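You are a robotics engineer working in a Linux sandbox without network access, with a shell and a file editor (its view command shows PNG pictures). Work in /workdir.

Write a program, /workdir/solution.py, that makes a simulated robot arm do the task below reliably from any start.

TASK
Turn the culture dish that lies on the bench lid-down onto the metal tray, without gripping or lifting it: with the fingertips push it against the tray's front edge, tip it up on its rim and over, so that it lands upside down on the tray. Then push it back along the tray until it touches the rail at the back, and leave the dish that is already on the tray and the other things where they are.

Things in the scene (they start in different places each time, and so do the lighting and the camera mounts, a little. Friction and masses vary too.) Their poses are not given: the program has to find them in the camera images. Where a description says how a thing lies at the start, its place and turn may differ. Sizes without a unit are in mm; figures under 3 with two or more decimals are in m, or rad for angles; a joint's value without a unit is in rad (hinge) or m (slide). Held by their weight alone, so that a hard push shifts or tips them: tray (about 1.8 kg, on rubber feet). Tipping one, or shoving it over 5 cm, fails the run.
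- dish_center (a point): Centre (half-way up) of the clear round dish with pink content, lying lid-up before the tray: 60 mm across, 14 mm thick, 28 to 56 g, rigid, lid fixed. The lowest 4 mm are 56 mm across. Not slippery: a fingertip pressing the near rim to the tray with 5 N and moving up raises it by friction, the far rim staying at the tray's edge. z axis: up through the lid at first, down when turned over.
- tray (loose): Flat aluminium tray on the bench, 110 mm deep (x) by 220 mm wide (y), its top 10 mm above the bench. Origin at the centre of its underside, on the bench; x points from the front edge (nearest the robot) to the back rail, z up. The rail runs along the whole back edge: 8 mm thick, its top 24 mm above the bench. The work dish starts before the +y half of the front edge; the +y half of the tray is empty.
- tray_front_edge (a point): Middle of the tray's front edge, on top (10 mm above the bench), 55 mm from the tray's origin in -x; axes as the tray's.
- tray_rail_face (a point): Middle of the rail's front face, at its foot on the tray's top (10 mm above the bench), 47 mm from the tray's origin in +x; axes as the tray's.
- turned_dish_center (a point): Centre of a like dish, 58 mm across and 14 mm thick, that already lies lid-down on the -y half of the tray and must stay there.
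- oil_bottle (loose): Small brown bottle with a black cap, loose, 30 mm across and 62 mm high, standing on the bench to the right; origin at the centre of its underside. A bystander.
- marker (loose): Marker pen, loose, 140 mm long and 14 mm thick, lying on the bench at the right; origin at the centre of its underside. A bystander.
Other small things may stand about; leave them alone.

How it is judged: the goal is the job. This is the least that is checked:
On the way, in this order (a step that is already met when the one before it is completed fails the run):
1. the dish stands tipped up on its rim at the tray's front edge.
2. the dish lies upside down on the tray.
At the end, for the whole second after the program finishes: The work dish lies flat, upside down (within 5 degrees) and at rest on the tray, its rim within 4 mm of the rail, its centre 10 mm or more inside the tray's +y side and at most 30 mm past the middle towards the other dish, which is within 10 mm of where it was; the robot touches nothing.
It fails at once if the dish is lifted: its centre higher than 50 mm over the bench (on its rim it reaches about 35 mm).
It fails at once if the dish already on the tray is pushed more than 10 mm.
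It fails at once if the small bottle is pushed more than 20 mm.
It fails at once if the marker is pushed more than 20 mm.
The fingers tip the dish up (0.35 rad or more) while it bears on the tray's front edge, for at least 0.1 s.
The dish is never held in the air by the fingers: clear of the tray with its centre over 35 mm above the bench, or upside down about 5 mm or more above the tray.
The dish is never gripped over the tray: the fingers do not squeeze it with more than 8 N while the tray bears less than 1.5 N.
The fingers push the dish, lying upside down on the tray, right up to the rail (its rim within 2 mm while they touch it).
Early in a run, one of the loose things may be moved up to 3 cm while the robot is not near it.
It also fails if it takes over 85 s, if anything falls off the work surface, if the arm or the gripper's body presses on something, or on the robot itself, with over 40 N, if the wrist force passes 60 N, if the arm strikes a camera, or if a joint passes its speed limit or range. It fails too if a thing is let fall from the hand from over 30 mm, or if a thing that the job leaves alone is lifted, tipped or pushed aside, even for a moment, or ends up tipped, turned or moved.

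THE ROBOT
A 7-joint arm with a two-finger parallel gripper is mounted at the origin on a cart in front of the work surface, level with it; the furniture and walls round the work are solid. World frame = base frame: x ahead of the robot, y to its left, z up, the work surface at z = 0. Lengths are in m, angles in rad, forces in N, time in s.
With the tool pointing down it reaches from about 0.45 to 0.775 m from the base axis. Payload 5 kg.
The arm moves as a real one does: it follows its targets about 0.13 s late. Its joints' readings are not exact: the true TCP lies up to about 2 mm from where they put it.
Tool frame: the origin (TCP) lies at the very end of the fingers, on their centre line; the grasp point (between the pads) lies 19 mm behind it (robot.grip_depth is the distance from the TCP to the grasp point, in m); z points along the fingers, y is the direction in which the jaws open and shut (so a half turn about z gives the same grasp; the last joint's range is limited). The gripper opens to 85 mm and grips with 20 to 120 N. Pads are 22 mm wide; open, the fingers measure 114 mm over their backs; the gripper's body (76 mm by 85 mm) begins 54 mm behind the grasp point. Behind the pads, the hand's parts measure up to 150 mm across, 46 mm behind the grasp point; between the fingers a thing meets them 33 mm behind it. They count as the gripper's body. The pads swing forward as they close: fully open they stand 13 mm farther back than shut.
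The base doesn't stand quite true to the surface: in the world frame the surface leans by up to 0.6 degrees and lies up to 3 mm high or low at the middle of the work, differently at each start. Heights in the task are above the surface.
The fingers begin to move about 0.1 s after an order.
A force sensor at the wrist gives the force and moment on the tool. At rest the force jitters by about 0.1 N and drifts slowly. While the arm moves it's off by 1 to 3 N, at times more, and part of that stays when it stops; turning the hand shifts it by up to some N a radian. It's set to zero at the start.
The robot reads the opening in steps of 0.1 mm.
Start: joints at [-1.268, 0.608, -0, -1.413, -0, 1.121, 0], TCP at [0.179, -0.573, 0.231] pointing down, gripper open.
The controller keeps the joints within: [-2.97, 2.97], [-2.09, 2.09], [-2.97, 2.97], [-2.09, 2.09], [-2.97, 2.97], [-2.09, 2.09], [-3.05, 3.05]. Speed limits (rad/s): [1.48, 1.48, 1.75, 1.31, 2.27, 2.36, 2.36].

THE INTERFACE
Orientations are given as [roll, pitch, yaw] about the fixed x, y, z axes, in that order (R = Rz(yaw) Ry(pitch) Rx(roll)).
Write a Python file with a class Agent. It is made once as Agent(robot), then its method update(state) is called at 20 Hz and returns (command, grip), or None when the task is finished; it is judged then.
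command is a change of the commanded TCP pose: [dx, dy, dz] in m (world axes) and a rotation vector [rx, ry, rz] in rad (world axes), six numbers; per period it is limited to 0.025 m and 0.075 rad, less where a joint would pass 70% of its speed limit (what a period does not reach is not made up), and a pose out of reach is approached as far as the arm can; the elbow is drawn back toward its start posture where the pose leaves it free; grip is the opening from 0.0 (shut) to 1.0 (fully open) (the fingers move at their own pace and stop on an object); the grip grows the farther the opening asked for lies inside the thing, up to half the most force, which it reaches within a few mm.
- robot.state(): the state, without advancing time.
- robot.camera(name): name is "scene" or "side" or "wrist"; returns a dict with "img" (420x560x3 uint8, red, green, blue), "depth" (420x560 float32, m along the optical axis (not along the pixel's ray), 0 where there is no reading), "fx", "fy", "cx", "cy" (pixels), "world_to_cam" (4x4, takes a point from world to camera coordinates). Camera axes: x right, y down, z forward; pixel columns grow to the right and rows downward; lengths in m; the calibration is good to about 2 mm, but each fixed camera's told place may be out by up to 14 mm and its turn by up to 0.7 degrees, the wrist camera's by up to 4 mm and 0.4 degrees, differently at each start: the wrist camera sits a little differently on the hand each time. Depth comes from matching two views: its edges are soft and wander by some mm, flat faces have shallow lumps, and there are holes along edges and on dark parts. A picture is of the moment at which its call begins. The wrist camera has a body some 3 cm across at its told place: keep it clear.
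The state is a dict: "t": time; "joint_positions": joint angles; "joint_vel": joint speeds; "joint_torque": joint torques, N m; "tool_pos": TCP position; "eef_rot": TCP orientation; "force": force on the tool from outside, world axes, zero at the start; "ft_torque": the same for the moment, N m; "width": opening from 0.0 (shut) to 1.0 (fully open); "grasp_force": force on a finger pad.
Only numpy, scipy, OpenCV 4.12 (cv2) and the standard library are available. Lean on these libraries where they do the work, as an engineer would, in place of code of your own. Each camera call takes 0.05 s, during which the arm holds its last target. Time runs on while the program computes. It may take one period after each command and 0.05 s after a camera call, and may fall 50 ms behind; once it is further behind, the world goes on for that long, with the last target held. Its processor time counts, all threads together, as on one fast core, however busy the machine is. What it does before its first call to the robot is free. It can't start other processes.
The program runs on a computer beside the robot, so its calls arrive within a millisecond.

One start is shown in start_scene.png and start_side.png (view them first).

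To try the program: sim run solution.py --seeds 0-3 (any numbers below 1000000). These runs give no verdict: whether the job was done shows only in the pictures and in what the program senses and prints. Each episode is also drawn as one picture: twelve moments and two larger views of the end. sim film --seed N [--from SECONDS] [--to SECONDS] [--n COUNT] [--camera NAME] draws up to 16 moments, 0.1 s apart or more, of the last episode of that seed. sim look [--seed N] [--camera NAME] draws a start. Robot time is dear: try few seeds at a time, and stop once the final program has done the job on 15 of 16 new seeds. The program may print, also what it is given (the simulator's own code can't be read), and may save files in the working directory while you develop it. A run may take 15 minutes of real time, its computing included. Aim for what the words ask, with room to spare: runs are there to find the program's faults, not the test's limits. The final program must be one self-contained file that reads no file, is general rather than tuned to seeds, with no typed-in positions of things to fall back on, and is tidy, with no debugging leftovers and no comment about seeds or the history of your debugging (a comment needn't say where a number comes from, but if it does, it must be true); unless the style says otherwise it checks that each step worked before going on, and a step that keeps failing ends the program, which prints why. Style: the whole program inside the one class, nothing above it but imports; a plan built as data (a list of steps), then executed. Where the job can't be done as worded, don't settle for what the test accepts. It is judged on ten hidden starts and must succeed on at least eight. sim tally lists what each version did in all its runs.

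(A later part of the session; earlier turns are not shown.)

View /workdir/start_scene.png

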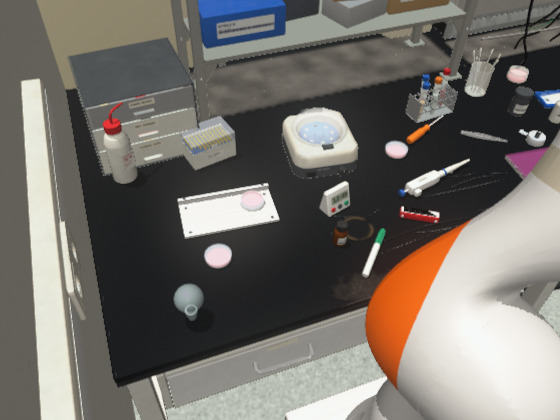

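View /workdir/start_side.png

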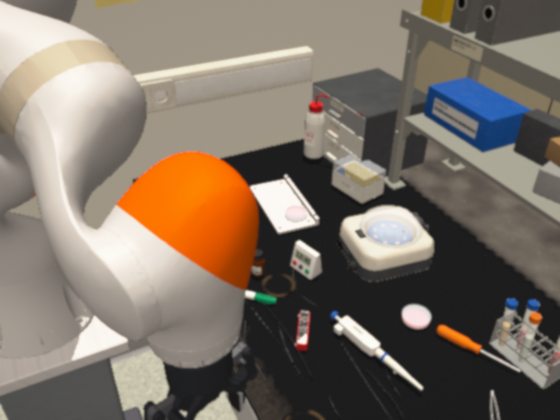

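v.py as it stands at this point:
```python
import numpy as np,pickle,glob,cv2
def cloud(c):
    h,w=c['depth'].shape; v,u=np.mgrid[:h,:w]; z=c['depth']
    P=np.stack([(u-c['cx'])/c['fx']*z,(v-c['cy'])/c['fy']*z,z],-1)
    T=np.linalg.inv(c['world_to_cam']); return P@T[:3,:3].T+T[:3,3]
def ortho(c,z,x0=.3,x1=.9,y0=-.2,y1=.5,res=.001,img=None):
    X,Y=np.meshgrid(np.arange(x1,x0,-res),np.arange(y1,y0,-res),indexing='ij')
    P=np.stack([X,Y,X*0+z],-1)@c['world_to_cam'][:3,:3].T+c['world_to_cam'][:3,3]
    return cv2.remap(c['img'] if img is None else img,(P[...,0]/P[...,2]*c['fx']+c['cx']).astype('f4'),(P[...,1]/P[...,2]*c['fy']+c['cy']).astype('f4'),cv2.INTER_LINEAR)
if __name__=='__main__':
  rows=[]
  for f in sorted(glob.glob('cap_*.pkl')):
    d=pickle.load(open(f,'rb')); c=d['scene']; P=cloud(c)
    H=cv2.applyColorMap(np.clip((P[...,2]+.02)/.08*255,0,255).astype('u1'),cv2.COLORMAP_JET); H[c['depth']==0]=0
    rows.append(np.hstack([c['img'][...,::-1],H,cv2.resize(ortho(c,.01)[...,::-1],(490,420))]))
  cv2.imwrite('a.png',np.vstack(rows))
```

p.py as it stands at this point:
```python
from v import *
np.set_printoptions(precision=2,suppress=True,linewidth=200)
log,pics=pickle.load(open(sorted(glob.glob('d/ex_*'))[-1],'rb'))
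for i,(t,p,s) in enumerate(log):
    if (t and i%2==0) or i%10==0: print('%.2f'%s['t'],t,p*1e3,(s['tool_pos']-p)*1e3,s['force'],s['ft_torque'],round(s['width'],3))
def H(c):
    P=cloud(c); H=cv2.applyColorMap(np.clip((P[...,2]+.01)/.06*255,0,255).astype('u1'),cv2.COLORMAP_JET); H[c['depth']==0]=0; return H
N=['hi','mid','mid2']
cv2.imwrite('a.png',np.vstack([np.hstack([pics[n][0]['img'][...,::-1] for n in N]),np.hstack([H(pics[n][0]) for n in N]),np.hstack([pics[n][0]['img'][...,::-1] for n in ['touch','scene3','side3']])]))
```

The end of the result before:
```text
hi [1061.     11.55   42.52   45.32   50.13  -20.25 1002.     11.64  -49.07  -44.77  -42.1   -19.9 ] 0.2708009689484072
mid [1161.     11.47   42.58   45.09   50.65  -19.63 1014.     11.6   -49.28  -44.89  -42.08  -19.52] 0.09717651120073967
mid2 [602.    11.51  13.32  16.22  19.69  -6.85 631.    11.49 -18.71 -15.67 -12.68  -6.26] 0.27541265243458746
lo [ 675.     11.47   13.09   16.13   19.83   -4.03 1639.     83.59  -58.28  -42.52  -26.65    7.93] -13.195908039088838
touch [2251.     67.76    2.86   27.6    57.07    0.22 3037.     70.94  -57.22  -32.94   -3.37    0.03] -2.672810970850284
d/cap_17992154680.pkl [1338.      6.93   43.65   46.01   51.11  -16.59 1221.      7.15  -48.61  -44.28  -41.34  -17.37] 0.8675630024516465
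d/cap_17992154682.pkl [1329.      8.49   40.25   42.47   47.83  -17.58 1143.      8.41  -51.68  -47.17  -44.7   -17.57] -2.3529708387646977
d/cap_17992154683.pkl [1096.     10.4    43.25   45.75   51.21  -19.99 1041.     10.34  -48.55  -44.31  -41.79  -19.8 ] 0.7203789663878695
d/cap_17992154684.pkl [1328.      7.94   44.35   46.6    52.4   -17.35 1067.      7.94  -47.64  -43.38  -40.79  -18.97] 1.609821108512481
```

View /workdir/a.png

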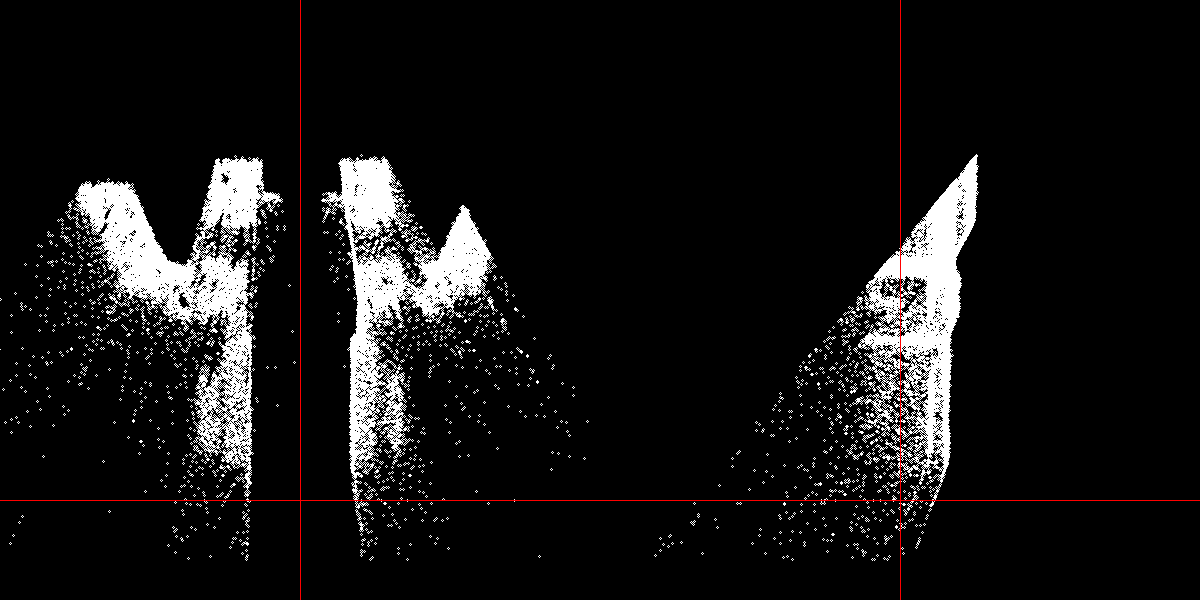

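```bash
cd /workdir; cat > solution.py <<'E'
import cv2
import numpy as np
from scipy.optimize import least_squares
from scipy.spatial.transform import Rotation


class Agent:
    """Turns the dish over the tray's front edge and pushes it to the rail.

    The hand points down with its jaws a little apart, so that the sides of the
    two fingertips cradle the rim without gripping it. Most positions are in
    the tray frame: origin on the bench below the middle of the front edge,
    x toward the rail, z up. Steps are generators of one command per period.
    """

    class StepFailed(Exception):
        """A step's check did not pass."""

    DT = 0.05
    TRAY_DEPTH, TRAY_WIDTH, TRAY_TOP, RAIL_FACE = 0.110, 0.220, 0.010, 0.102
    DISH_RADIUS, DISH_HEIGHT, DISH_FOOT = 0.030, 0.014, 0.004
    FULL_OPENING, PAD_HALF_WIDTH, FINGER_GAP = 0.085, 0.011, 0.024
    # From the TCP to the centre of a flat dish that touches both fingertips.
    CRADLE = PAD_HALF_WIDTH + (DISH_RADIUS ** 2 - FINGER_GAP ** 2 / 4) ** 0.5
    SURVEY_HEIGHT, LOOK_HEIGHT = 0.26, 0.11
    SKIM = 0.0012  # the fingertips' height over the surface while they push
    PRESS = 5.0

    def __init__(self, robot):
        cv2.setNumThreads(1)
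        self.robot = robot
        self.state = None
        self.target = self.target_rot = None
        self.grip = self.FINGER_GAP / self.FULL_OPENING
        self.origin, self.axes = np.zeros(3), np.eye(3)
        self.camera_shift = np.zeros(3)
        self.height_shift = 0.0
        self.force_zero = np.zeros(3)
        self.dish = None
        self.plan = [
            dict(name="find the tray", run=self.find_tray, tries=3),
            dict(name="survey from above", run=self.survey, tries=3),
            dict(name="find the dish", run=self.find_dish, tries=3),
            dict(name="touch the bench", run=self.touch_bench, tries=2),
            dict(name="push to the edge", run=self.push_to_edge, tries=1),
            dict(name="tip up", run=self.tip_up, tries=1),
            dict(name="tip over", run=self.tip_over, tries=1),
            dict(name="push to the rail", run=self.push_to_rail, tries=1),
        ]
        self.commands = self.execute()

    def update(self, state):
        self.state = state
        if self.target is None:
            self.target = np.array(state["tool_pos"])
            self.target_rot = Rotation.from_euler("xyz", state["eef_rot"])
        command = next(self.commands, None)
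        return None if command is None else (command, self.grip)

    def execute(self):
        for step in self.plan:
            for attempt in range(step["tries"]):
                try:
                    yield from step["run"]()
                    break
                except self.StepFailed as reason:
                    print(f"{step['name']}: {reason}")
                    yield from self.wait(0.3)
            else:
                return
        print("Done")

    def require(self, condition, reason):
        if not condition:
            raise self.StepFailed(reason)

    # Steps

    def find_tray(self):
        self.locate_tray(self.robot.camera("scene"), 0.002)
        yield from self.wait(self.DT)

    def survey(self):
        yield from self.move([0.0, 0.02, self.SURVEY_HEIGHT], speed=0.45)
        yield from self.wait(0.2)
        self.calibrate_wrist_camera()
        yield from self.wait(self.DT)
        self.locate_tray(self.wrist_picture(), 0.001)
        yield from self.wait(self.DT)
        self.dish = self.locate_dish(on_tray=False)

    def find_dish(self):
        yield from self.move([self.dish[0] - 0.02, self.dish[1], self.LOOK_HEIGHT])
        self.dish = self.locate_dish(on_tray=False)

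    def touch_bench(self):
        x, y = self.dish[0] - self.CRADLE - 0.006, self.dish[1]
        yield from self.move([x, y, 0.05])
        yield from self.move([x, y, 0.007], speed=0.08)
        found = yield from self.creep([x, y, -0.008], speed=0.002, force=2.0)
        self.require(found, "no bench under the fingertips")
        error = self.position()[2]
        self.origin = self.origin + error * self.axes[:, 2]
        self.height_shift += error
        yield from self.move([x, y, self.SKIM])

    def push_to_edge(self):
        x, y = -self.DISH_RADIUS - self.CRADLE, self.dish[1]
        yield from self.creep([x - 0.003, y, self.SKIM], speed=0.02, force=4.0)
        found = yield from self.creep([x + 0.005, y, self.SKIM], speed=0.0015, force=2.5)
        self.require(found, "the dish did not meet the tray's edge")

    def tip_up(self):
        start = self.commanded()
        arm = np.array([self.CRADLE - self.PAD_HALF_WIDTH + self.DISH_RADIUS, 0.0,
                        self.TRAY_TOP - self.DISH_FOOT])
        pivot, radius = start + arm, np.linalg.norm(arm)
        angle = -np.arctan2(arm[2], arm[0])
        k = 0
        while angle < np.radians(60):
            outward = np.array([-np.cos(angle), 0.0, np.sin(angle)])
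            press = self.force() @ outward
            radius += 1.2e-5 * (press - self.PRESS)
            k += 1
            if k > 15:
                angle += 0.007 * self.DT / radius
            self.require(press < 15, "too hard")
            yield self.command(pivot + radius * outward)

    def tip_over(self):
        p = self.commanded()
        yield from self.creep([0.01, p[1], p[2]], speed=0.01, force=9.0)
        yield from self.wait(0.5)
        yield from self.move([0.0, p[1], self.LOOK_HEIGHT])
        self.dish = self.locate_dish(on_tray=True)

    def push_to_rail(self):
        x, y, z = self.dish[0] - self.CRADLE - 0.006, self.dish[1], self.TRAY_TOP + 0.003
        yield from self.move([x, y, 0.05])
        yield from self.move([x, y, z], speed=0.06)
        x = self.RAIL_FACE - self.DISH_RADIUS - self.CRADLE
        yield from self.creep([x - 0.003, y, z], speed=0.025, force=4.0)
        found = yield from self.creep([x + 0.005, y, z], speed=0.0015, force=2.5)
        self.require(found, "the dish did not meet the rail")
        yield from self.move([x - 0.008, y, z])
        yield from self.move([x - 0.008, y, self.LOOK_HEIGHT])
        self.dish = self.locate_dish(on_tray=True)

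    # Motion

    def to_tray(self, world):
        return (world - self.origin) @ self.axes

    def position(self):
        return self.to_tray(self.state["tool_pos"])

    def commanded(self):
        return self.to_tray(self.target)

    def force(self):
        return (self.state["force"] - self.force_zero) @ self.axes

    def command(self, point, rot=None):
        """The command that takes the TCP's target to a point of the tray frame."""
        target = self.origin + self.axes @ point
        rot = self.target_rot if rot is None else rot
        change = np.r_[target - self.target, (rot * self.target_rot.inv()).as_rotvec()]
        self.target, self.target_rot = target, rot
        return change

    def wait(self, seconds):
        for _ in range(round(seconds / self.DT)):
            yield np.zeros(6)

    def move(self, point, speed=0.15):
        """Moves freely, hand square to the tray, then settles and zeroes the force."""
        start, start_rot = self.target, self.target_rot
        goal = self.origin + self.axes @ point
        turn = (Rotation.from_matrix(self.axes * [1, -1, -1]) * start_rot.inv()).as_rotvec()
        seconds = max(np.linalg.norm(goal - start) / speed, np.linalg.norm(turn) / 0.8, 0.2)
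        count = int(np.ceil(np.pi / 2 * seconds / self.DT))
        for share in (1 - np.cos(np.linspace(0, np.pi, count + 1)[1:])) / 2:
            way = start + share * (goal - start)
            reach = (1 - share) * np.hypot(*start[:2]) + share * np.hypot(*goal[:2])
            way[:2] *= reach / np.hypot(*way[:2])  # long moves curve round the base
            yield self.command(self.to_tray(way), Rotation.from_rotvec(share * turn) * start_rot)
        yield from self.wait(0.25)
        readings = []
        for _ in range(4):
            readings.append(self.state["force"])
            yield np.zeros(6)
        self.force_zero = np.mean(readings, axis=0)

    def creep(self, point, speed, force):
        """Moves in a line until something resists with this force; tells whether it did."""
        start = self.commanded()
        length = np.linalg.norm(point - start)
        direction = (point - start) / length
        for way in np.linspace(start, point, int(length / speed / self.DT) + 2)[1:]:
            if -self.force() @ direction > force:
                return True
            yield self.command(way)
        return False

    # Vision

    @staticmethod
    def cloud(picture):
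        """World coordinates of the pixels that have a depth reading."""
        rows, cols = np.nonzero(picture["depth"] > 0)
        z = picture["depth"][rows, cols]
        points = np.c_[(cols - picture["cx"]) * z / picture["fx"],
                       (rows - picture["cy"]) * z / picture["fy"], z]
        pose = picture["world_to_cam"]
        return (points - pose[:3, 3]) @ pose[:3, :3]

    def wrist_picture(self):
        picture = dict(self.robot.camera("wrist"))
        shift = self.target_rot.apply(self.camera_shift) + [0, 0, self.height_shift]
        pose = np.array(picture["world_to_cam"])
        pose[:3, 3] -= pose[:3, :3] @ shift
        picture["world_to_cam"] = pose
        return picture

    def calibrate_wrist_camera(self):
        """Corrects the camera's place from where it sees the fingertips' front sides."""
        points = self.target_rot.inv().apply(self.cloud(self.robot.camera("wrist")) - self.target)
        points = points[np.all(np.abs(points - [0.008, 0, -0.014]) < [0.014, 0.03, 0.014], axis=1)]
        sides = []
        for finger in (points[points[:, 1] > 0], points[points[:, 1] < 0]):
            self.require(len(finger) > 100, "the wrist camera does not see the fingertips")
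            front = np.abs(finger[:, 0] - np.percentile(finger[:, 0], 75)) < 0.002
            sides.append(np.median(finger[front], axis=0))
        x, y, _ = np.mean(sides, axis=0)
        self.camera_shift = np.array([self.PAD_HALF_WIDTH - x, -y, 0.0])

    @staticmethod
    def bench_plane(points):
        """(a, b, c) of the bench's plane z = a x + b y + c."""
        points = points[np.abs(points[:, 2]) < 0.03][::7]
        terms = np.c_[points[:, :2], np.ones(len(points))]
        plane = np.array([0.0, 0.0, np.median(points[:, 2])])
        for band in (0.01, 0.006, 0.004, 0.003, 0.002):
            near = np.abs(terms @ plane - points[:, 2]) < band
            plane = np.linalg.lstsq(terms[near], points[near, 2], rcond=None)[0]
        return plane

    @staticmethod
    def footprint(xy, cell, narrowest):
        """Outlines of the patches these points cover, without parts narrower than given."""
        if len(xy) == 0:
            return []
        corner = xy.min(axis=0) - 10 * cell
        index = np.round((xy - corner) / cell).astype(int)
        mask = np.zeros(index.max(axis=0)[::-1] + 11, np.uint8)
        mask[index[:, 1], index[:, 0]] = 1
        mask = cv2.morphologyEx(mask, cv2.MORPH_CLOSE, np.ones((3, 3), np.uint8))
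        outlines, _ = cv2.findContours(mask, cv2.RETR_EXTERNAL, cv2.CHAIN_APPROX_SIMPLE)
        cv2.drawContours(mask, outlines, -1, 1, cv2.FILLED)
        radius = narrowest / cell / 2
        core = cv2.distanceTransform(mask, cv2.DIST_L2, cv2.DIST_MASK_PRECISE) > radius
        reach = cv2.distanceTransform(np.uint8(~core), cv2.DIST_L2, cv2.DIST_MASK_PRECISE)
        mask[reach > radius + 2] = 0
        outlines, _ = cv2.findContours(mask, cv2.RETR_EXTERNAL, cv2.CHAIN_APPROX_NONE)
        return [corner + cell * outline[:, 0] for outline in outlines]

    def locate_tray(self, picture, cell):
        """Sets the tray frame from the low slab of the tray's size."""
        points = self.cloud(picture)
        reach = np.hypot(points[:, 0], points[:, 1])
        points = points[(points[:, 0] > 0.35) & (reach < 0.85)]
        plane = self.bench_plane(points)
        height = points[:, 2] - points[:, :2] @ plane[:2] - plane[2]
        low = (height > self.TRAY_TOP / 2) & (height < 0.032)
        size = np.array([self.TRAY_DEPTH, self.TRAY_WIDTH])
        boxes = [(cv2.minAreaRect(np.float32(outline)), outline)
                 for outline in self.footprint(points[low, :2], cell, 0.07)]
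        boxes = [box for box in boxes if np.all(np.abs(np.sort(box[0][1]) - size) < 0.03)]
        self.require(len(boxes) == 1, f"{len(boxes)} things in view look like the tray")
        (centre, sides, angle), outline = boxes[0]
        yaw = (np.radians(angle + 90 * (sides[0] > sides[1])) + np.pi / 2) % np.pi - np.pi / 2

        def off_edge(pose):
            cos, sin = np.cos(pose[2]), np.sin(pose[2])
            local = (outline - pose[:2]) @ np.array([[cos, -sin], [sin, cos]])
            return np.max(np.abs(local) - size / 2 - pose[3], axis=1)

        x, y, yaw, _ = least_squares(off_edge, [*centre, yaw, 0.0], loss="cauchy", f_scale=cell).x
        ahead = np.array([np.cos(yaw), np.sin(yaw)])
        front = [x, y] - ahead * self.TRAY_DEPTH / 2
        x_axis, z_axis = np.r_[ahead, ahead @ plane[:2]], np.r_[-plane[:2], 1.0]
        axes = np.c_[x_axis, np.cross(z_axis, x_axis), z_axis]
        self.axes = axes / np.linalg.norm(axes, axis=0)
        self.origin = np.r_[front, front @ plane[:2] + plane[2]]

    def locate_dish(self, on_tray):
        """Centre (x, y) of the work dish, lying flat on the tray or before it."""
        points = self.to_tray(self.cloud(self.wrist_picture()))
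        x, y, z = points.T
        floor = self.TRAY_TOP if on_tray else 0.0
        zone = (x > -0.03) & (x < self.RAIL_FACE) if on_tray else (x > -0.2) & (x < 0)
        zone &= (np.abs(y - 0.05) < 0.13) & (z > floor + 0.007) & (z < floor + 0.022)
        found = []
        for outline in self.footprint(points[zone, :2], 0.001, 0.04):
            fit = least_squares(lambda c: np.linalg.norm(outline - c[:2], axis=1) - c[2],
                                [*outline.mean(axis=0), self.DISH_RADIUS],
                                loss="cauchy", f_scale=0.001)
            print(fit.x * 1e3, np.median(np.abs(fit.fun)) * 1e3)
            if abs(fit.x[2] - self.DISH_RADIUS) < 0.004 and np.median(np.abs(fit.fun)) < 0.0015:
                found.append(fit.x[:2])
        self.require(found, "no flat dish in view")
        return max(found, key=lambda centre: centre[1])
E
cat > wrap.txt <<'E'


import pickle, time
Base=Agent
class Agent(Base):
    def __init__(s, robot):
        class Rb:
            def camera(_,n):
                c=robot.camera(n); s.pics.append((s.tag,n,c,s.state,s.origin,s.axes,s.camera_shift,s.height_shift)); return c
            def state(_): return robot.state()
        s.raw=robot; s.pics=[]; s.log=[]; s.tag=''; s.n=0
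        super().__init__(Rb())
        for st in s.plan:
            def mk(f,name):
                def g(*a,**k):
                    s.tag=name; yield from f(*a,**k)
                return g
            st['run']=mk(st['run'],st['name'])
    def update(s,st):
        r=super().update(st); s.n+=1
        s.log.append((s.tag,st['t'],s.commanded(),s.position(),s.force(),st['ft_torque']@s.axes,st['width'],st['grasp_force']))
        if SNAP and s.tag.startswith('tip') and s.n%SNAP==0: s.robot.camera('wrist')
        if r is None:
            s.tag='end'; s.robot.camera('wrist')
            pickle.dump((s.log,s.pics),open('d/run_%d.pkl'%int(time.time()*100),'wb'))
        return r
E
cat > mk.sh <<'E'
cat solution.py wrap.txt > dev.py; echo "SNAP=${1:-0}" >> dev.py
E
cat > t0.py <<'E'
from v import *; import time
from solution import Agent
for f in sorted(glob.glob('d/cap_*')):
    a=Agent(None); t=time.time(); a.locate_tray(pickle.load(open(f,'rb'))['scene'],.002); print(a.origin,a.axes[:,0],time.time()-t)
log,pics=pickle.load(open(sorted(glob.glob('d/ex_*'))[-1],'rb'))
a.locate_tray(pics['scene'][0],.002); print(a.origin,a.axes[:,0])
t=time.time();a.locate_tray(pics['hi'][0],.001); print(a.origin,a.axes[:,0],time.time()-t)
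for n in('hi','mid','mid2'):
    a.wrist_picture=lambda:pics[n][0]; t=time.time();print(a.locate_dish(False),time.time()-t)
a.wrist_picture=lambda:pics['hi'][0];print(a.locate_dish(True))
E
python3 t0.py
```

```text
[ 0.60829051  0.14454928 -0.00943915] [ 9.86627156e-01 -1.62993347e-01 -1.56285716e-04] 0.09899139404296875
[ 0.63629761  0.12995035 -0.00918668] [ 0.97586366  0.21830513 -0.00574287] 0.08232736587524414
[ 0.5845014   0.14298228 -0.00582975] [0.9985295  0.05282033 0.01220004] 0.05620169639587402
[0.57968129 0.13365922 0.00143168] [ 0.97121439 -0.23795531 -0.01094885] 0.07514500617980957
[ 0.58098099  0.2040373  -0.00110149] [ 0.99273324 -0.11947778  0.01434458]
[0.57727844 0.20869756 0.00251643] [ 0.98685207 -0.16160887  0.00235743] 0.05785655975341797
[-70.88756065  31.64158257  31.18332342] 0.5729910587686688
[-0.07088756  0.03164158] 0.03984236717224121
[-70.90610594  31.53029932  31.21593123] 0.7106492889691375
[-0.07090611  0.0315303 ] 0.041158437728881836
[-70.32073908  31.74330216  30.67347543] 0.5218986334811527
[-0.07032074  0.0317433 ] 0.028626680374145508
[ 66.79441869 -60.43992063  28.4755069 ] 1.342153385909338
[ 0.06679442 -0.06043992]
```

```bash
cd /workdir; sh mk.sh 16; sim run dev.py --seeds 0; cat > p.py <<'E'
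from v import *; import sys
np.set_printoptions(precision=2,suppress=True,linewidth=200)
k=int(sys.argv[1]); step=int(sys.argv[2]); tags=sys.argv[3].split(',')
log,pics=pickle.load(open(sorted(glob.glob('d/run_*'))[-k],'rb'))
last=None
for i,(tag,t,c,p,f,m,w,g) in enumerate(log):
    if tag!=last or (any(x in tag for x in tags) and i%step==0): print('%.2f'%t,tag,c*1e3,p*1e3,f,m,'%.3f %.1f'%(w,g))
    last=tag
I=[]
for tag,n,c,st,o,ax,*_ in pics:
    if n=='wrist':
        im=cv2.resize(c['img'][...,::-1],(280,210)).copy(); cv2.putText(im,'%s %.1f'%(tag,st['t']),(5,200),0,.5,(0,255,0)); I.append(im)
while len(I)%6: I.append(I[0]*0)
cv2.imwrite('a.png',np.vstack([np.hstack(I[k:k+6]) for k in range(0,len(I),6)]))
E
python3 p.py 1 3 edge,tip
```

View /workdir/a.png

```text
seed 0: ran (8.05 s)
  peaks (forces smoothed over 0.04 s; joint_speed as a share of its limit): {'wrist_N': 1.39, 'joint_speed': 0.49}
  printed:
    survey from above: the wrist camera does not see the fingertips
    survey from above: the wrist camera does not see the fingertips
    survey from above: the wrist camera does not see the fingertips
seed 0 drawn, picture: /workdir/pics/film_6_0.png
1 run
0.00 find the tray [-223.65 -778.57  237.12] [-223.65 -778.57  237.12] [0. 0. 0.] [-0. -0. -0.] 1.000 0.0
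0.10 survey from above [-223.27 -778.34  237.14] [-223.69 -778.57  237.1 ] [-0.   -0.07  0.06] [ 0. -0.  0.] 1.000 0.0
```

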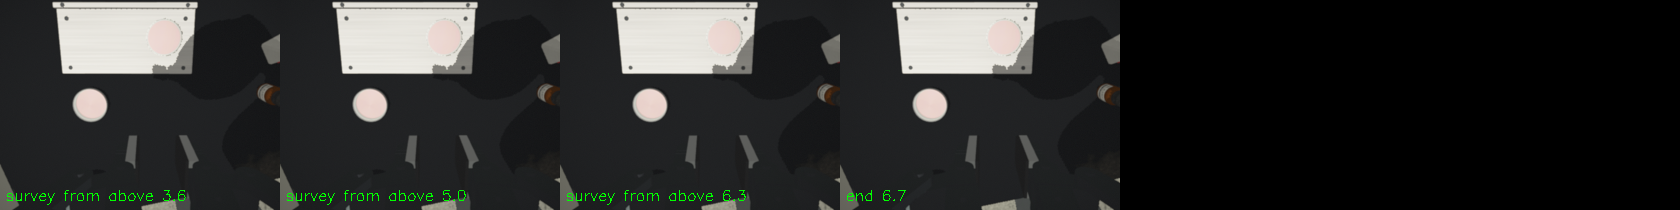

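```bash
cd /workdir; python3 p.py 1 20 survey | tail -4; python3 - <<'E'
s=open('solution.py').read()
a=s.index('    def move(self'); b=s.index('    def creep(')
s=s[:a]+'''    def move(self, point, speed=0.15):
        """Moves freely, hand square to the tray, then settles and zeroes the force."""
        start, start_rot = self.target, self.target_rot
        goal = self.origin + self.axes @ point
        turn = (Rotation.from_matrix(self.axes * [1, -1, -1]) * start_rot.inv()).as_rotvec()
        # Interpolating in cylindrical coordinates keeps long moves clear of the base.
        ends = np.array([[np.hypot(x, y), np.arctan2(y, x), z] for x, y, z in (start, goal)])
        length = np.linalg.norm((ends[1] - ends[0]) * [1, ends[:, 0].max(), 1])
        seconds = np.pi / 2 * max(length / speed, np.linalg.norm(turn) / 0.8, 0.2)
        for phase in np.linspace(0, np.pi, int(seconds / self.DT) + 2)[1:]:
            share = (1 - np.cos(phase)) / 2
            reach, bearing, z = ends[0] + share * (ends[1] - ends[0])
            way = self.to_tray([reach * np.cos(bearing), reach * np.sin(bearing), z])
            yield self.command(way, Rotation.from_rotvec(share * turn) * start_rot)
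        yield from self.wait(0.25)
        readings = []
        for _ in range(4):
            readings.append(self.state["force"])
            yield np.zeros(6)
        self.force_zero = np.mean(readings, axis=0)
        if np.linalg.norm(self.position() - point) > 0.001:
            self.adopt_pose()
            raise self.StepFailed("the arm did not reach its target")

'''+s[b:]
s=s.replace('''            self.target = np.array(state["tool_pos"])
            self.target_rot = Rotation.from_euler("xyz", state["eef_rot"])
''','''            self.adopt_pose()
''')
s=s.replace('''    def to_tray(self''','''    def adopt_pose(self):
        self.target = np.array(self.state["tool_pos"])
        self.target_rot = Rotation.from_euler("xyz", self.state["eef_rot"])

    def to_tray(self''')
s=s.replace("[0.0, 0.02, self.SURVEY_HEIGHT], speed=0.45","[0.025, 0.02, self.SURVEY_HEIGHT], speed=0.42")
open('solution.py','w').write(s)
E
sh mk.sh 16; sim run dev.py --seeds 0;python3 p.py 1 3 edge,tip
```

View /workdir/a.png

```text
3.05 survey from above [  0.  20. 260.] [-14.33 -35.39 258.92] [-1.24 -0.39  0.33] [-0.    0.03  0.01] 0.282 0.0
4.10 survey from above [  0.  20. 260.] [-15.09 -33.95 258.97] [-0.07 -0.09 -0.02] [-0.04  0.02  0.01] 0.282 0.0
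5.15 survey from above [  0.  20. 260.] [-15.12 -33.92 258.95] [-0.12 -0.05 -0.07] [-0.04  0.02  0.  ] 0.282 0.0
6.15 survey from above [  0.  20. 260.] [-15.12 -33.91 258.96] [ 0.07 -0.05 -0.11] [-0.04  0.02  0.  ] 0.282 0.0
seed 0: ran (33.5 s)
  peaks (forces smoothed over 0.04 s; joint_speed as a share of its limit): {'wrist_N': 25.32, 'joint_speed': 0.4}
  printed:
    [-57.10980179  67.1767906   30.92643257] 0.9421713179627849
    [-56.27895323  65.44907276  30.73457113] 0.3551608782928588
    tip over: no flat dish in view
seed 0 drawn, picture: /workdir/pics/film_7_0.png
1 run
0.00 find the tray [-223.65 -778.57  237.12] [-223.65 -778.57  237.12] [0. 0. 0.] [-0. -0. -0.] 1.000 0.0
0.10 survey from above [-223.27 -778.35  237.13] [-223.69 -778.57  237.1 ] [-0.   -0.07  0.06] [ 0. -0.  0.] 1.000 0.0
4.50 find the dish [ 21.85  14.79 258.19] [ 21.97  14.71 258.41] [0.1  0.06 0.14] [-0.04  0.02  0.01] 0.282 0.0
7.00 touch the bench [-77.41  67.16 109.25] [-77.11  67.2  110.  ] [-0.05  0.2  -0.12] [-0.03  0.04  0.01] 0.282 0.0
13.85 push to the edge [-99.8   65.45   1.2 ] [-100.81   65.45    1.18] [ 0.07  0.01 -0.  ] [-0.03  0.04  0.01] 0.282 0.0
13.90 push to the edge [-98.82  65.45   1.2 ] [-100.78   65.47    1.2 ] [-0.24 -0.13  0.04] [-0.03  0.05  0.01] 0.282 0.0
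14.05 push to the edge [-95.89  65.45   1.2 ] [-99.08  65.47   1.19] [-0.33  0.25  0.04] [-0.03  0.04  0.01] 0.282 0.0
14.20 push to the edge [-92.97  65.45   1.2 ] [-96.31  65.44   1.16] [0.11 0.09 0.01] [-0.04  0.03  0.01] 0.282 0.0
14.35 push to the edge [-90.04  65.45   1.2 ] [-93.34  65.46   1.2 ] [ 0.18 -0.03 -0.12] [-0.04  0.03  0.  ] 0.282 0.0
14.50 push to the edge [-87.11  65.45   1.2 ] [-90.43  65.48   1.23] [0.12 0.3  0.19] [-0.04  0.05  0.01] 0.282 0.0
14.65 push to the edge [-84.18  65.45   1.2 ] [-87.54  65.45   1.18] [-0.07 -0.32  0.03] [-0.03  0.04  0.  ] 0.282 0.0
14.80 push to the edge [-81.26  65.45   1.2 ] [-84.6   65.47   1.18] [-0.02 -0.1   0.26] [-0.03  0.04  0.01] 0.282 0.0
14.95 push to the edge [-78.33  65.45   1.2 ] [-81.67  65.46   1.18] [-0.11 -0.25 -0.21] [-0.04  0.04  0.01] 0.282 0.0
15.10 push to the edge [-75.4   65.45   1.2 ] [-78.73  65.46   1.2 ] [-0.22  0.36  0.46] [-0.03  0.05  0.01] 0.282 0.0
15.25 push to the edge [-72.47  65.45   1.2 ] [-75.82  65.47   1.19] [0.06 0.2  0.05] [-0.04  0.06  0.01] 0.282 0.0
15.40 push to the edge [-71.35  65.45   1.2 ] [-72.92  65.48   1.19] [ 0.27 -0.17  0.22] [-0.04  0.04  0.02] 0.282 0.0
15.55 push to the edge [-71.12  65.45   1.2 ] [-71.53  65.44   1.17] [ 0.04 -0.42 -0.16] [-0.05  0.05  0.02] 0.282 0.0
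15.70 push to the edge [-70.9   65.45   1.2 ] [-71.21  65.44   1.17] [ 0.02 -0.08  0.09] [-0.03  0.04  0.  ] 0.282 0.0
15.85 push to the edge [-70.67  65.45   1.2 ] [-70.98  65.45   1.17] [0.03 0.06 0.08] [-0.04  0.05  0.01] 0.282 0.0
16.00 push to the edge [-70.45  65.45   1.2 ] [-70.76  65.5    1.18] [0.09 0.03 0.08] [-0.03  0.05  0.01] 0.282 0.0
16.15 push to the edge [-70.22  65.45   1.2 ] [-70.5   65.48   1.19] [ 0.06  0.   -0.12] [-0.04  0.05  0.01] 0.282 0.0
16.30 push to the edge [-70.    65.45   1.2 ] [-70.26  65.48   1.21] [ 0.13 -0.11 -0.06] [-0.03  0.06  0.01] 0.282 0.0
16.45 push to the edge [-69.78  65.45   1.2 ] [-70.05  65.46   1.19] [-0.15 -0.08 -0.09] [-0.04  0.06  0.01] 0.282 0.0
16.60 push to the edge [-69.55  65.45   1.2 ] [-69.85  65.44   1.19] [ 0.01 -0.06  0.08] [-0.03  0.05  0.  ] 0.282 0.0
16.75 push to the edge [-69.33  65.45   1.2 ] [-69.63  65.46   1.18] [-0.16  0.13 -0.01] [-0.03  0.05  0.01] 0.282 0.0
16.90 push to the edge [-69.1   65.45   1.2 ] [-69.35  65.42   1.2 ] [0.17 0.16 0.08] [-0.03  0.05  0.01] 0.282 0.0
17.05 push to the edge [-68.88  65.45   1.2 ] [-69.18  65.51   1.2 ] [ 0.14 -0.15  0.1 ] [-0.03  0.04  0.01] 0.282 0.0
17.20 push to the edge [-68.65  65.45   1.2 ] [-68.94  65.44   1.18] [ 0.15 -0.14  0.07] [-0.03  0.06  0.01] 0.282 0.0
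17.35 push to the edge [-68.43  65.45   1.2 ] [-68.71  65.48   1.2 ] [ 0.06 -0.08 -0.1 ] [-0.03  0.04  0.  ] 0.282 0.0
17.50 push to the edge [-68.21  65.45   1.2 ] [-68.47  65.46   1.18] [-0.06 -0.18 -0.01] [-0.04  0.05  0.01] 0.282 0.0
17.65 push to the edge [-67.98  65.45   1.2 ] [-68.27  65.48   1.19] [-0.02 -0.16 -0.31] [-0.05  0.06  0.01] 0.282 0.0
17.80 push to the edge [-67.76  65.45   1.2 ] [-68.04  65.44   1.17] [-0.07  0.04 -0.01] [-0.04  0.05  0.02] 0.282 0.0
17.95 push to the edge [-67.53  65.45   1.2 ] [-67.83  65.46   1.18] [-0.16  0.13 -0.03] [-0.03  0.05  0.01] 0.282 0.0
18.10 push to the edge [-67.31  65.45   1.2 ] [-67.58  65.48   1.18] [ 0.01 -0.13 -0.06] [-0.04  0.05  0.  ] 0.282 0.0
18.25 push to the edge [-67.08  65.45   1.2 ] [-67.4   65.47   1.18] [-0.15 -0.25 -0.02] [-0.04  0.05  0.01] 0.282 0.0
18.40 push to the edge [-66.86  65.45   1.2 ] [-67.16  65.48   1.18] [ 0.13 -0.06 -0.01] [-0.04  0.05  0.01] 0.282 0.0
18.55 push to the edge [-66.64  65.45   1.2 ] [-66.92  65.51   1.21] [ 0.02 -0.09  0.17] [-0.04  0.05  0.02] 0.282 0.0
18.70 push to the edge [-66.41  65.45   1.2 ] [-66.7   65.45   1.22] [-0.27 -0.15  0.12] [-0.05  0.14  0.01] 0.282 0.3
18.85 push to the edge [-66.19  65.45   1.2 ] [-66.59  65.47   1.17] [-1.46 -0.13  0.5 ] [-0.05  0.35 -0.  ] 0.282 0.7
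19.00 tip up [-66.01  65.45   1.2 ] [-66.46  65.44   1.13] [-2.61 -0.47  1.  ] [-0.06  0.58 -0.  ] 0.282 1.2
19.15 tip up [-65.94  65.45   1.21] [-66.36  65.44   1.14] [-3.39 -0.26  1.44] [-0.07  0.78 -0.  ] 0.282 1.6
19.30 tip up [-65.89  65.45   1.22] [-66.35  65.43   1.13] [-4.1  -0.29  1.63] [-0.07  0.87 -0.01] 0.282 1.8
19.50 tip up [-65.85  65.45   1.22] [-66.31  65.42   1.12] [-4.37 -0.26  1.75] [-0.06  0.95 -0.01] 0.282 2.0
19.65 tip up [-65.83  65.45   1.22] [-66.29  65.44   1.15] [-4.47 -0.22  1.77] [-0.06  0.98 -0.  ] 0.282 2.0
19.80 tip up [-65.8   65.45   1.22] [-66.28  65.44   1.15] [-4.68  0.02  1.82] [-0.06  1.02 -0.01] 0.282 2.1
19.95 tip up [-65.89  65.45   2.27] [-66.3   65.43   1.22] [-4.4  -0.35  0.38] [-0.06  0.97 -0.  ] 0.282 2.0
20.10 tip up [-65.93  65.45   3.32] [-66.31  65.4    2.03] [-3.61 -0.4  -0.12] [-0.07  0.86 -0.  ] 0.282 1.7
20.25 tip up [-65.93  65.45   4.37] [-66.32  65.39   3.06] [-3.37 -0.3  -0.12] [-0.1   0.75 -0.01] 0.282 1.5
20.45 tip up [-65.9   65.45   5.42] [-66.23  65.36   4.2 ] [-2.89 -0.34 -0.19] [-0.11  0.66 -0.02] 0.282 1.4
20.60 tip up [-65.83  65.45   6.48] [-66.26  65.38   5.17] [-2.23 -0.45 -0.21] [-0.13  0.62 -0.02] 0.282 1.3
20.75 tip up [-65.74  65.45   7.53] [-66.16  65.38   6.22] [-2.64 -0.54 -0.37] [-0.14  0.62 -0.02] 0.282 1.3
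20.90 tip up [-65.64  65.45   8.57] [-66.03  65.37   7.31] [-2.41 -0.42 -0.34] [-0.11  0.59 -0.02] 0.282 1.3
21.05 tip up [-65.52  65.45   9.62] [-65.96  65.4    8.34] [-2.71 -0.46 -0.03] [-0.12  0.61 -0.01] 0.282 1.3
21.25 tip up [-65.38  65.45  10.66] [-65.82  65.36   9.5 ] [-2.47 -0.37 -0.03] [-0.12  0.64 -0.02] 0.282 1.3
21.40 tip up [-65.23  65.45  11.71] [-65.73  65.37  10.43] [-2.88 -0.06  0.06] [-0.13  0.67 -0.02] 0.282 1.4
21.55 tip up [-65.07  65.45  12.75] [-65.6   65.38  11.47] [-3.49 -0.15  0.  ] [-0.13  0.71 -0.01] 0.282 1.5
21.70 tip up [-64.89  65.45  13.78] [-65.42  65.4   12.52] [-3.25 -0.55 -0.01] [-0.13  0.72 -0.02] 0.282 1.5
21.85 tip up [-64.68  65.45  14.81] [-65.25  65.41  13.55] [-2.82 -0.28  0.59] [-0.14  0.75 -0.02] 0.282 1.6
22.05 tip up [-64.48  65.45  15.85] [-65.04  65.42  14.84] [-3.49 -0.43  0.45] [-0.13  0.79 -0.01] 0.282 1.6
22.20 tip up [-64.25  65.45  16.87] [-64.88  65.4   15.64] [-3.44 -0.38  0.16] [-0.14  0.79 -0.02] 0.282 1.7
22.35 tip up [-64.02  65.45  17.9 ] [-64.66  65.37  16.64] [-3.71 -0.1   0.26] [-0.14  0.81 -0.02] 0.282 1.7
22.50 tip up [-63.76  65.45  18.92] [-64.45  65.37  17.65] [-3.68 -0.4   0.61] [-0.14  0.83 -0.02] 0.282 1.7
22.65 tip up [-63.5   65.45  19.93] [-64.22  65.38  18.66] [-3.86 -0.6   0.69] [-0.14  0.84 -0.02] 0.282 1.8
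22.80 tip up [-63.21  65.45  20.94] [-63.91  65.39  19.7 ] [-3.7  -0.34  0.45] [-0.14  0.85 -0.01] 0.282 1.8
23.00 tip up [-62.9   65.45  21.95] [-63.62  65.35  20.73] [-3.94 -0.55  0.76] [-0.15  0.85 -0.02] 0.282 1.8
23.15 tip up [-62.59  65.45  22.95] [-63.32  65.35  21.71] [-3.81 -0.36  0.92] [-0.15  0.87 -0.02] 0.282 1.8
23.30 tip up [-62.26  65.45  23.95] [-63.02  65.36  22.7 ] [-3.9  -0.42  1.17] [-0.14  0.87 -0.02] 0.282 1.8
23.45 tip up [-61.9   65.45  24.94] [-62.68  65.37  23.73] [-4.07 -0.51  1.15] [-0.15  0.88 -0.01] 0.282 1.8
23.60 tip up [-61.52  65.45  25.92] [-62.33  65.41  24.71] [-3.61 -0.4   1.24] [-0.16  0.88 -0.02] 0.282 1.8
23.80 tip up [-61.14  65.45  26.89] [-61.93  65.39  25.83] [-3.75 -0.39  1.17] [-0.15  0.88 -0.01] 0.282 1.8
23.95 tip up [-60.72  65.45  27.86] [-61.58  65.39  26.69] [-3.51 -0.51  1.17] [-0.16  0.88 -0.01] 0.282 1.9
24.10 tip up [-60.3   65.45  28.82] [-61.2   65.4   27.65] [-3.93 -0.4   1.17] [-0.16  0.89 -0.02] 0.282 1.9
24.25 tip up [-59.86  65.45  29.77] [-60.76  65.41  28.61] [-3.62 -0.36  1.62] [-0.16  0.89 -0.01] 0.282 1.9
24.40 tip up [-59.4   65.45  30.72] [-60.29  65.39  29.57] [-3.93 -0.61  1.63] [-0.16  0.9  -0.02] 0.282 1.9
24.60 tip up [-58.93  65.45  31.66] [-59.73  65.39  30.75] [-4.   -0.42  2.04] [-0.16  0.91 -0.02] 0.282 1.9
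24.75 tip up [-58.45  65.45  32.59] [-59.36  65.38  31.49] [-4.33 -0.64  1.76] [-0.16  0.89 -0.01] 0.282 1.9
24.90 tip up [-57.95  65.45  33.51] [-58.91  65.41  32.41] [-4.1  -0.4   1.86] [-0.15  0.88 -0.02] 0.282 1.9
25.05 tip up [-57.43  65.45  34.43] [-58.39  65.4   33.33] [-3.74 -0.57  1.77] [-0.16  0.87 -0.02] 0.282 1.8
25.20 tip up [-56.89  65.45  35.33] [-57.87  65.41  34.25] [-3.74 -0.59  2.14] [-0.16  0.86 -0.01] 0.282 1.8
25.35 tip up [-56.33  65.45  36.22] [-57.31  65.36  35.15] [-4.26 -0.7   2.15] [-0.15  0.85 -0.01] 0.282 1.8
25.55 tip up [-55.76  65.45  37.1 ] [-56.76  65.44  36.11] [-3.64 -0.73  2.09] [-0.16  0.84 -0.01] 0.282 1.8
25.70 tip up [-55.17  65.45  37.97] [-56.18  65.37  36.94] [-3.92 -0.73  2.5 ] [-0.16  0.84 -0.02] 0.282 1.8
25.85 tip up [-54.57  65.45  38.83] [-55.58  65.39  37.8 ] [-3.64 -0.69  2.53] [-0.16  0.84 -0.02] 0.282 1.8
26.00 tip up [-53.95  65.45  39.68] [-54.98  65.42  38.68] [-3.66 -0.6   2.5 ] [-0.16  0.8  -0.01] 0.282 1.7
26.15 tip up [-53.32  65.45  40.51] [-54.36  65.39  39.52] [-3.29 -0.81  2.47] [-0.17  0.78 -0.02] 0.282 1.7
26.35 tip up [-52.66  65.45  41.33] [-53.65  65.43  40.49] [-3.39 -0.78  2.49] [-0.17  0.78 -0.01] 0.282 1.7
26.50 tip up [-51.99  65.45  42.14] [-53.02  65.42  41.22] [-3.44 -0.65  2.68] [-0.18  0.74 -0.02] 0.282 1.7
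26.65 tip up [-51.3   65.45  42.93] [-52.36  65.42  42.03] [-3.37 -0.57  2.64] [-0.18  0.74 -0.02] 0.282 1.7
26.80 tip up [-50.6   65.45  43.72] [-51.68  65.42  42.81] [-3.5  -0.89  2.65] [-0.17  0.74 -0.01] 0.282 1.7
26.95 tip up [-49.89  65.45  44.49] [-51.    65.43  43.59] [-3.43 -0.74  2.74] [-0.17  0.74 -0.01] 0.282 1.7
27.15 tip up [-49.17  65.45  45.25] [-50.09  65.41  44.57] [-3.17 -0.63  3.01] [-0.16  0.74 -0.01] 0.282 1.7
27.30 tip up [-48.42  65.45  45.99] [-49.55  65.44  45.15] [-2.92 -0.4   2.54] [-0.12  0.71 -0.01] 0.282 1.7
27.45 tip up [-47.66  65.45  46.72] [-48.79  65.42  45.89] [-3.04 -0.26  3.18] [-0.09  0.71 -0.  ] 0.282 1.7
27.60 tip up [-46.9   65.45  47.44] [-48.06  65.49  46.62] [-3.24 -0.05  3.28] [-0.06  0.7   0.01] 0.282 1.7
27.75 tip up [-46.12  65.45  48.14] [-47.26  65.49  47.35] [-3.23 -0.08  3.26] [-0.03  0.69  0.01] 0.282 1.8
27.90 tip up [-45.32  65.45  48.83] [-46.49  65.52  48.05] [-2.87 -0.03  3.  ] [0.01 0.68 0.02] 0.282 1.8
28.10 tip up [-44.52  65.45  49.5 ] [-45.65  65.5   48.81] [-2.99  0.21  3.36] [0.03 0.69 0.02] 0.282 1.9
28.25 tip up [-43.7   65.45  50.16] [-44.88  65.5   49.43] [-3.3   0.14  3.15] [0.05 0.7  0.03] 0.282 2.0
28.40 tip up [-42.88  65.45  50.81] [-44.05  65.55  50.11] [-3.29  0.28  3.8 ] [0.06 0.71 0.04] 0.282 2.1
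28.55 tip up [-42.05  65.45  51.45] [-43.22  65.53  50.77] [-3.18  0.34  3.55] [0.08 0.72 0.03] 0.282 2.2
28.70 tip up [-41.2   65.45  52.08] [-42.39  65.54  51.41] [-3.09  0.57  4.2 ] [0.1  0.72 0.03] 0.282 2.3
28.90 tip up [-40.35  65.45  52.7 ] [-41.44  65.56  52.13] [-3.41  0.48  4.18] [0.11 0.74 0.03] 0.282 2.3
29.05 tip up [-39.5   65.45  53.3 ] [-40.67  65.58  52.71] [-3.42  0.77  4.37] [0.13 0.74 0.05] 0.282 2.4
29.20 tip up [-38.63  65.45  53.89] [-39.82  65.58  53.29] [-3.15  0.21  4.42] [0.13 0.72 0.03] 0.282 2.4
29.35 tip up [-37.75  65.45  54.47] [-38.96  65.59  53.89] [-3.25  0.73  4.93] [0.13 0.72 0.04] 0.282 2.5
29.50 tip up [-36.87  65.45  55.04] [-38.07  65.58  54.49] [-3.43  1.05  4.62] [0.13 0.71 0.04] 0.282 2.5
29.60 tip over [-36.07  65.45  55.22] [-37.5   65.57  54.85] [-3.33  0.72  4.17] [0.12 0.68 0.03] 0.282 2.4
29.70 tip over [-35.57  65.45  55.22] [-36.94  65.56  55.17] [-2.86  0.67  4.24] [0.13 0.68 0.04] 0.282 2.5
29.85 tip over [-34.09  65.45  55.22] [-35.98  65.6   55.33] [-4.94  1.23  7.72] [0.19 1.08 0.04] 0.282 4.1
30.00 tip over [-32.6   65.45  55.22] [-34.69  65.76  55.47] [-8.64  1.04 13.94] [0.24 1.8  0.06] 0.282 7.1
30.15 tip over [-32.6   65.45  55.22] [-33.46  65.86  55.65] [-11.91   0.76  21.  ] [0.24 2.44 0.06] 0.282 10.2
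30.30 tip over [-32.6   65.45  55.22] [-33.19  65.9   55.68] [-12.24   0.88  21.91] [0.22 2.54 0.04] 0.282 10.6
30.45 tip over [-32.6   65.45  55.22] [-33.16  65.91  55.72] [-12.32   0.86  21.99] [0.22 2.54 0.06] 0.282 10.7
30.65 tip over [-31.    65.49  57.93] [-33.17  65.91  55.72] [-12.25   0.97  21.69] [0.21 2.53 0.05] 0.282 10.6
30.80 tip over [-23.42  65.62  70.72] [-31.29  65.74  58.26] [-3.11  0.74  3.7 ] [0.09 0.54 0.03] 0.282 2.2
30.95 tip over [-12.72  65.64  88.7 ] [-24.31  65.59  69.3 ] [-0.58 -0.4   0.86] [-0.03  0.06  0.01] 0.282 0.0
31.10 tip over [ -3.58  65.53 104.02] [-14.14  65.7   86.25] [ 0.39 -0.56  0.64] [-0.03  0.03  0.01] 0.282 0.0
31.25 tip over [  0.    65.45 110.  ] [ -4.92  65.6  101.61] [ 1.12  0.61 -0.17] [-0.03  0.    0.01] 0.282 0.0
31.45 tip over [  0.    65.45 110.  ] [ -0.27  65.49 109.5 ] [ 0.18 -0.07  0.48] [-0.03  0.02  0.01] 0.282 0.0
31.60 tip over [  0.    65.45 110.  ] [ -0.05  65.42 109.95] [ 0.15 -0.07 -0.04] [-0.04  0.03  0.01] 0.282 0.0
31.75 tip over [  0.    65.45 110.  ] [ -0.03  65.47 110.  ] [-0.    0.16 -0.14] [-0.03  0.03  0.01] 0.282 0.0
31.95 tip over [  0.    65.45 110.  ] [ -0.05  65.46 110.  ] [-0.17  0.09  0.06] [-0.03  0.03  0.01] 0.282 0.0
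32.10 tip over [  0.    65.45 110.  ] [ -0.02  65.46 110.01] [ 0.02 -0.02 -0.01] [-0.03  0.03  0.01] 0.282 0.0
```

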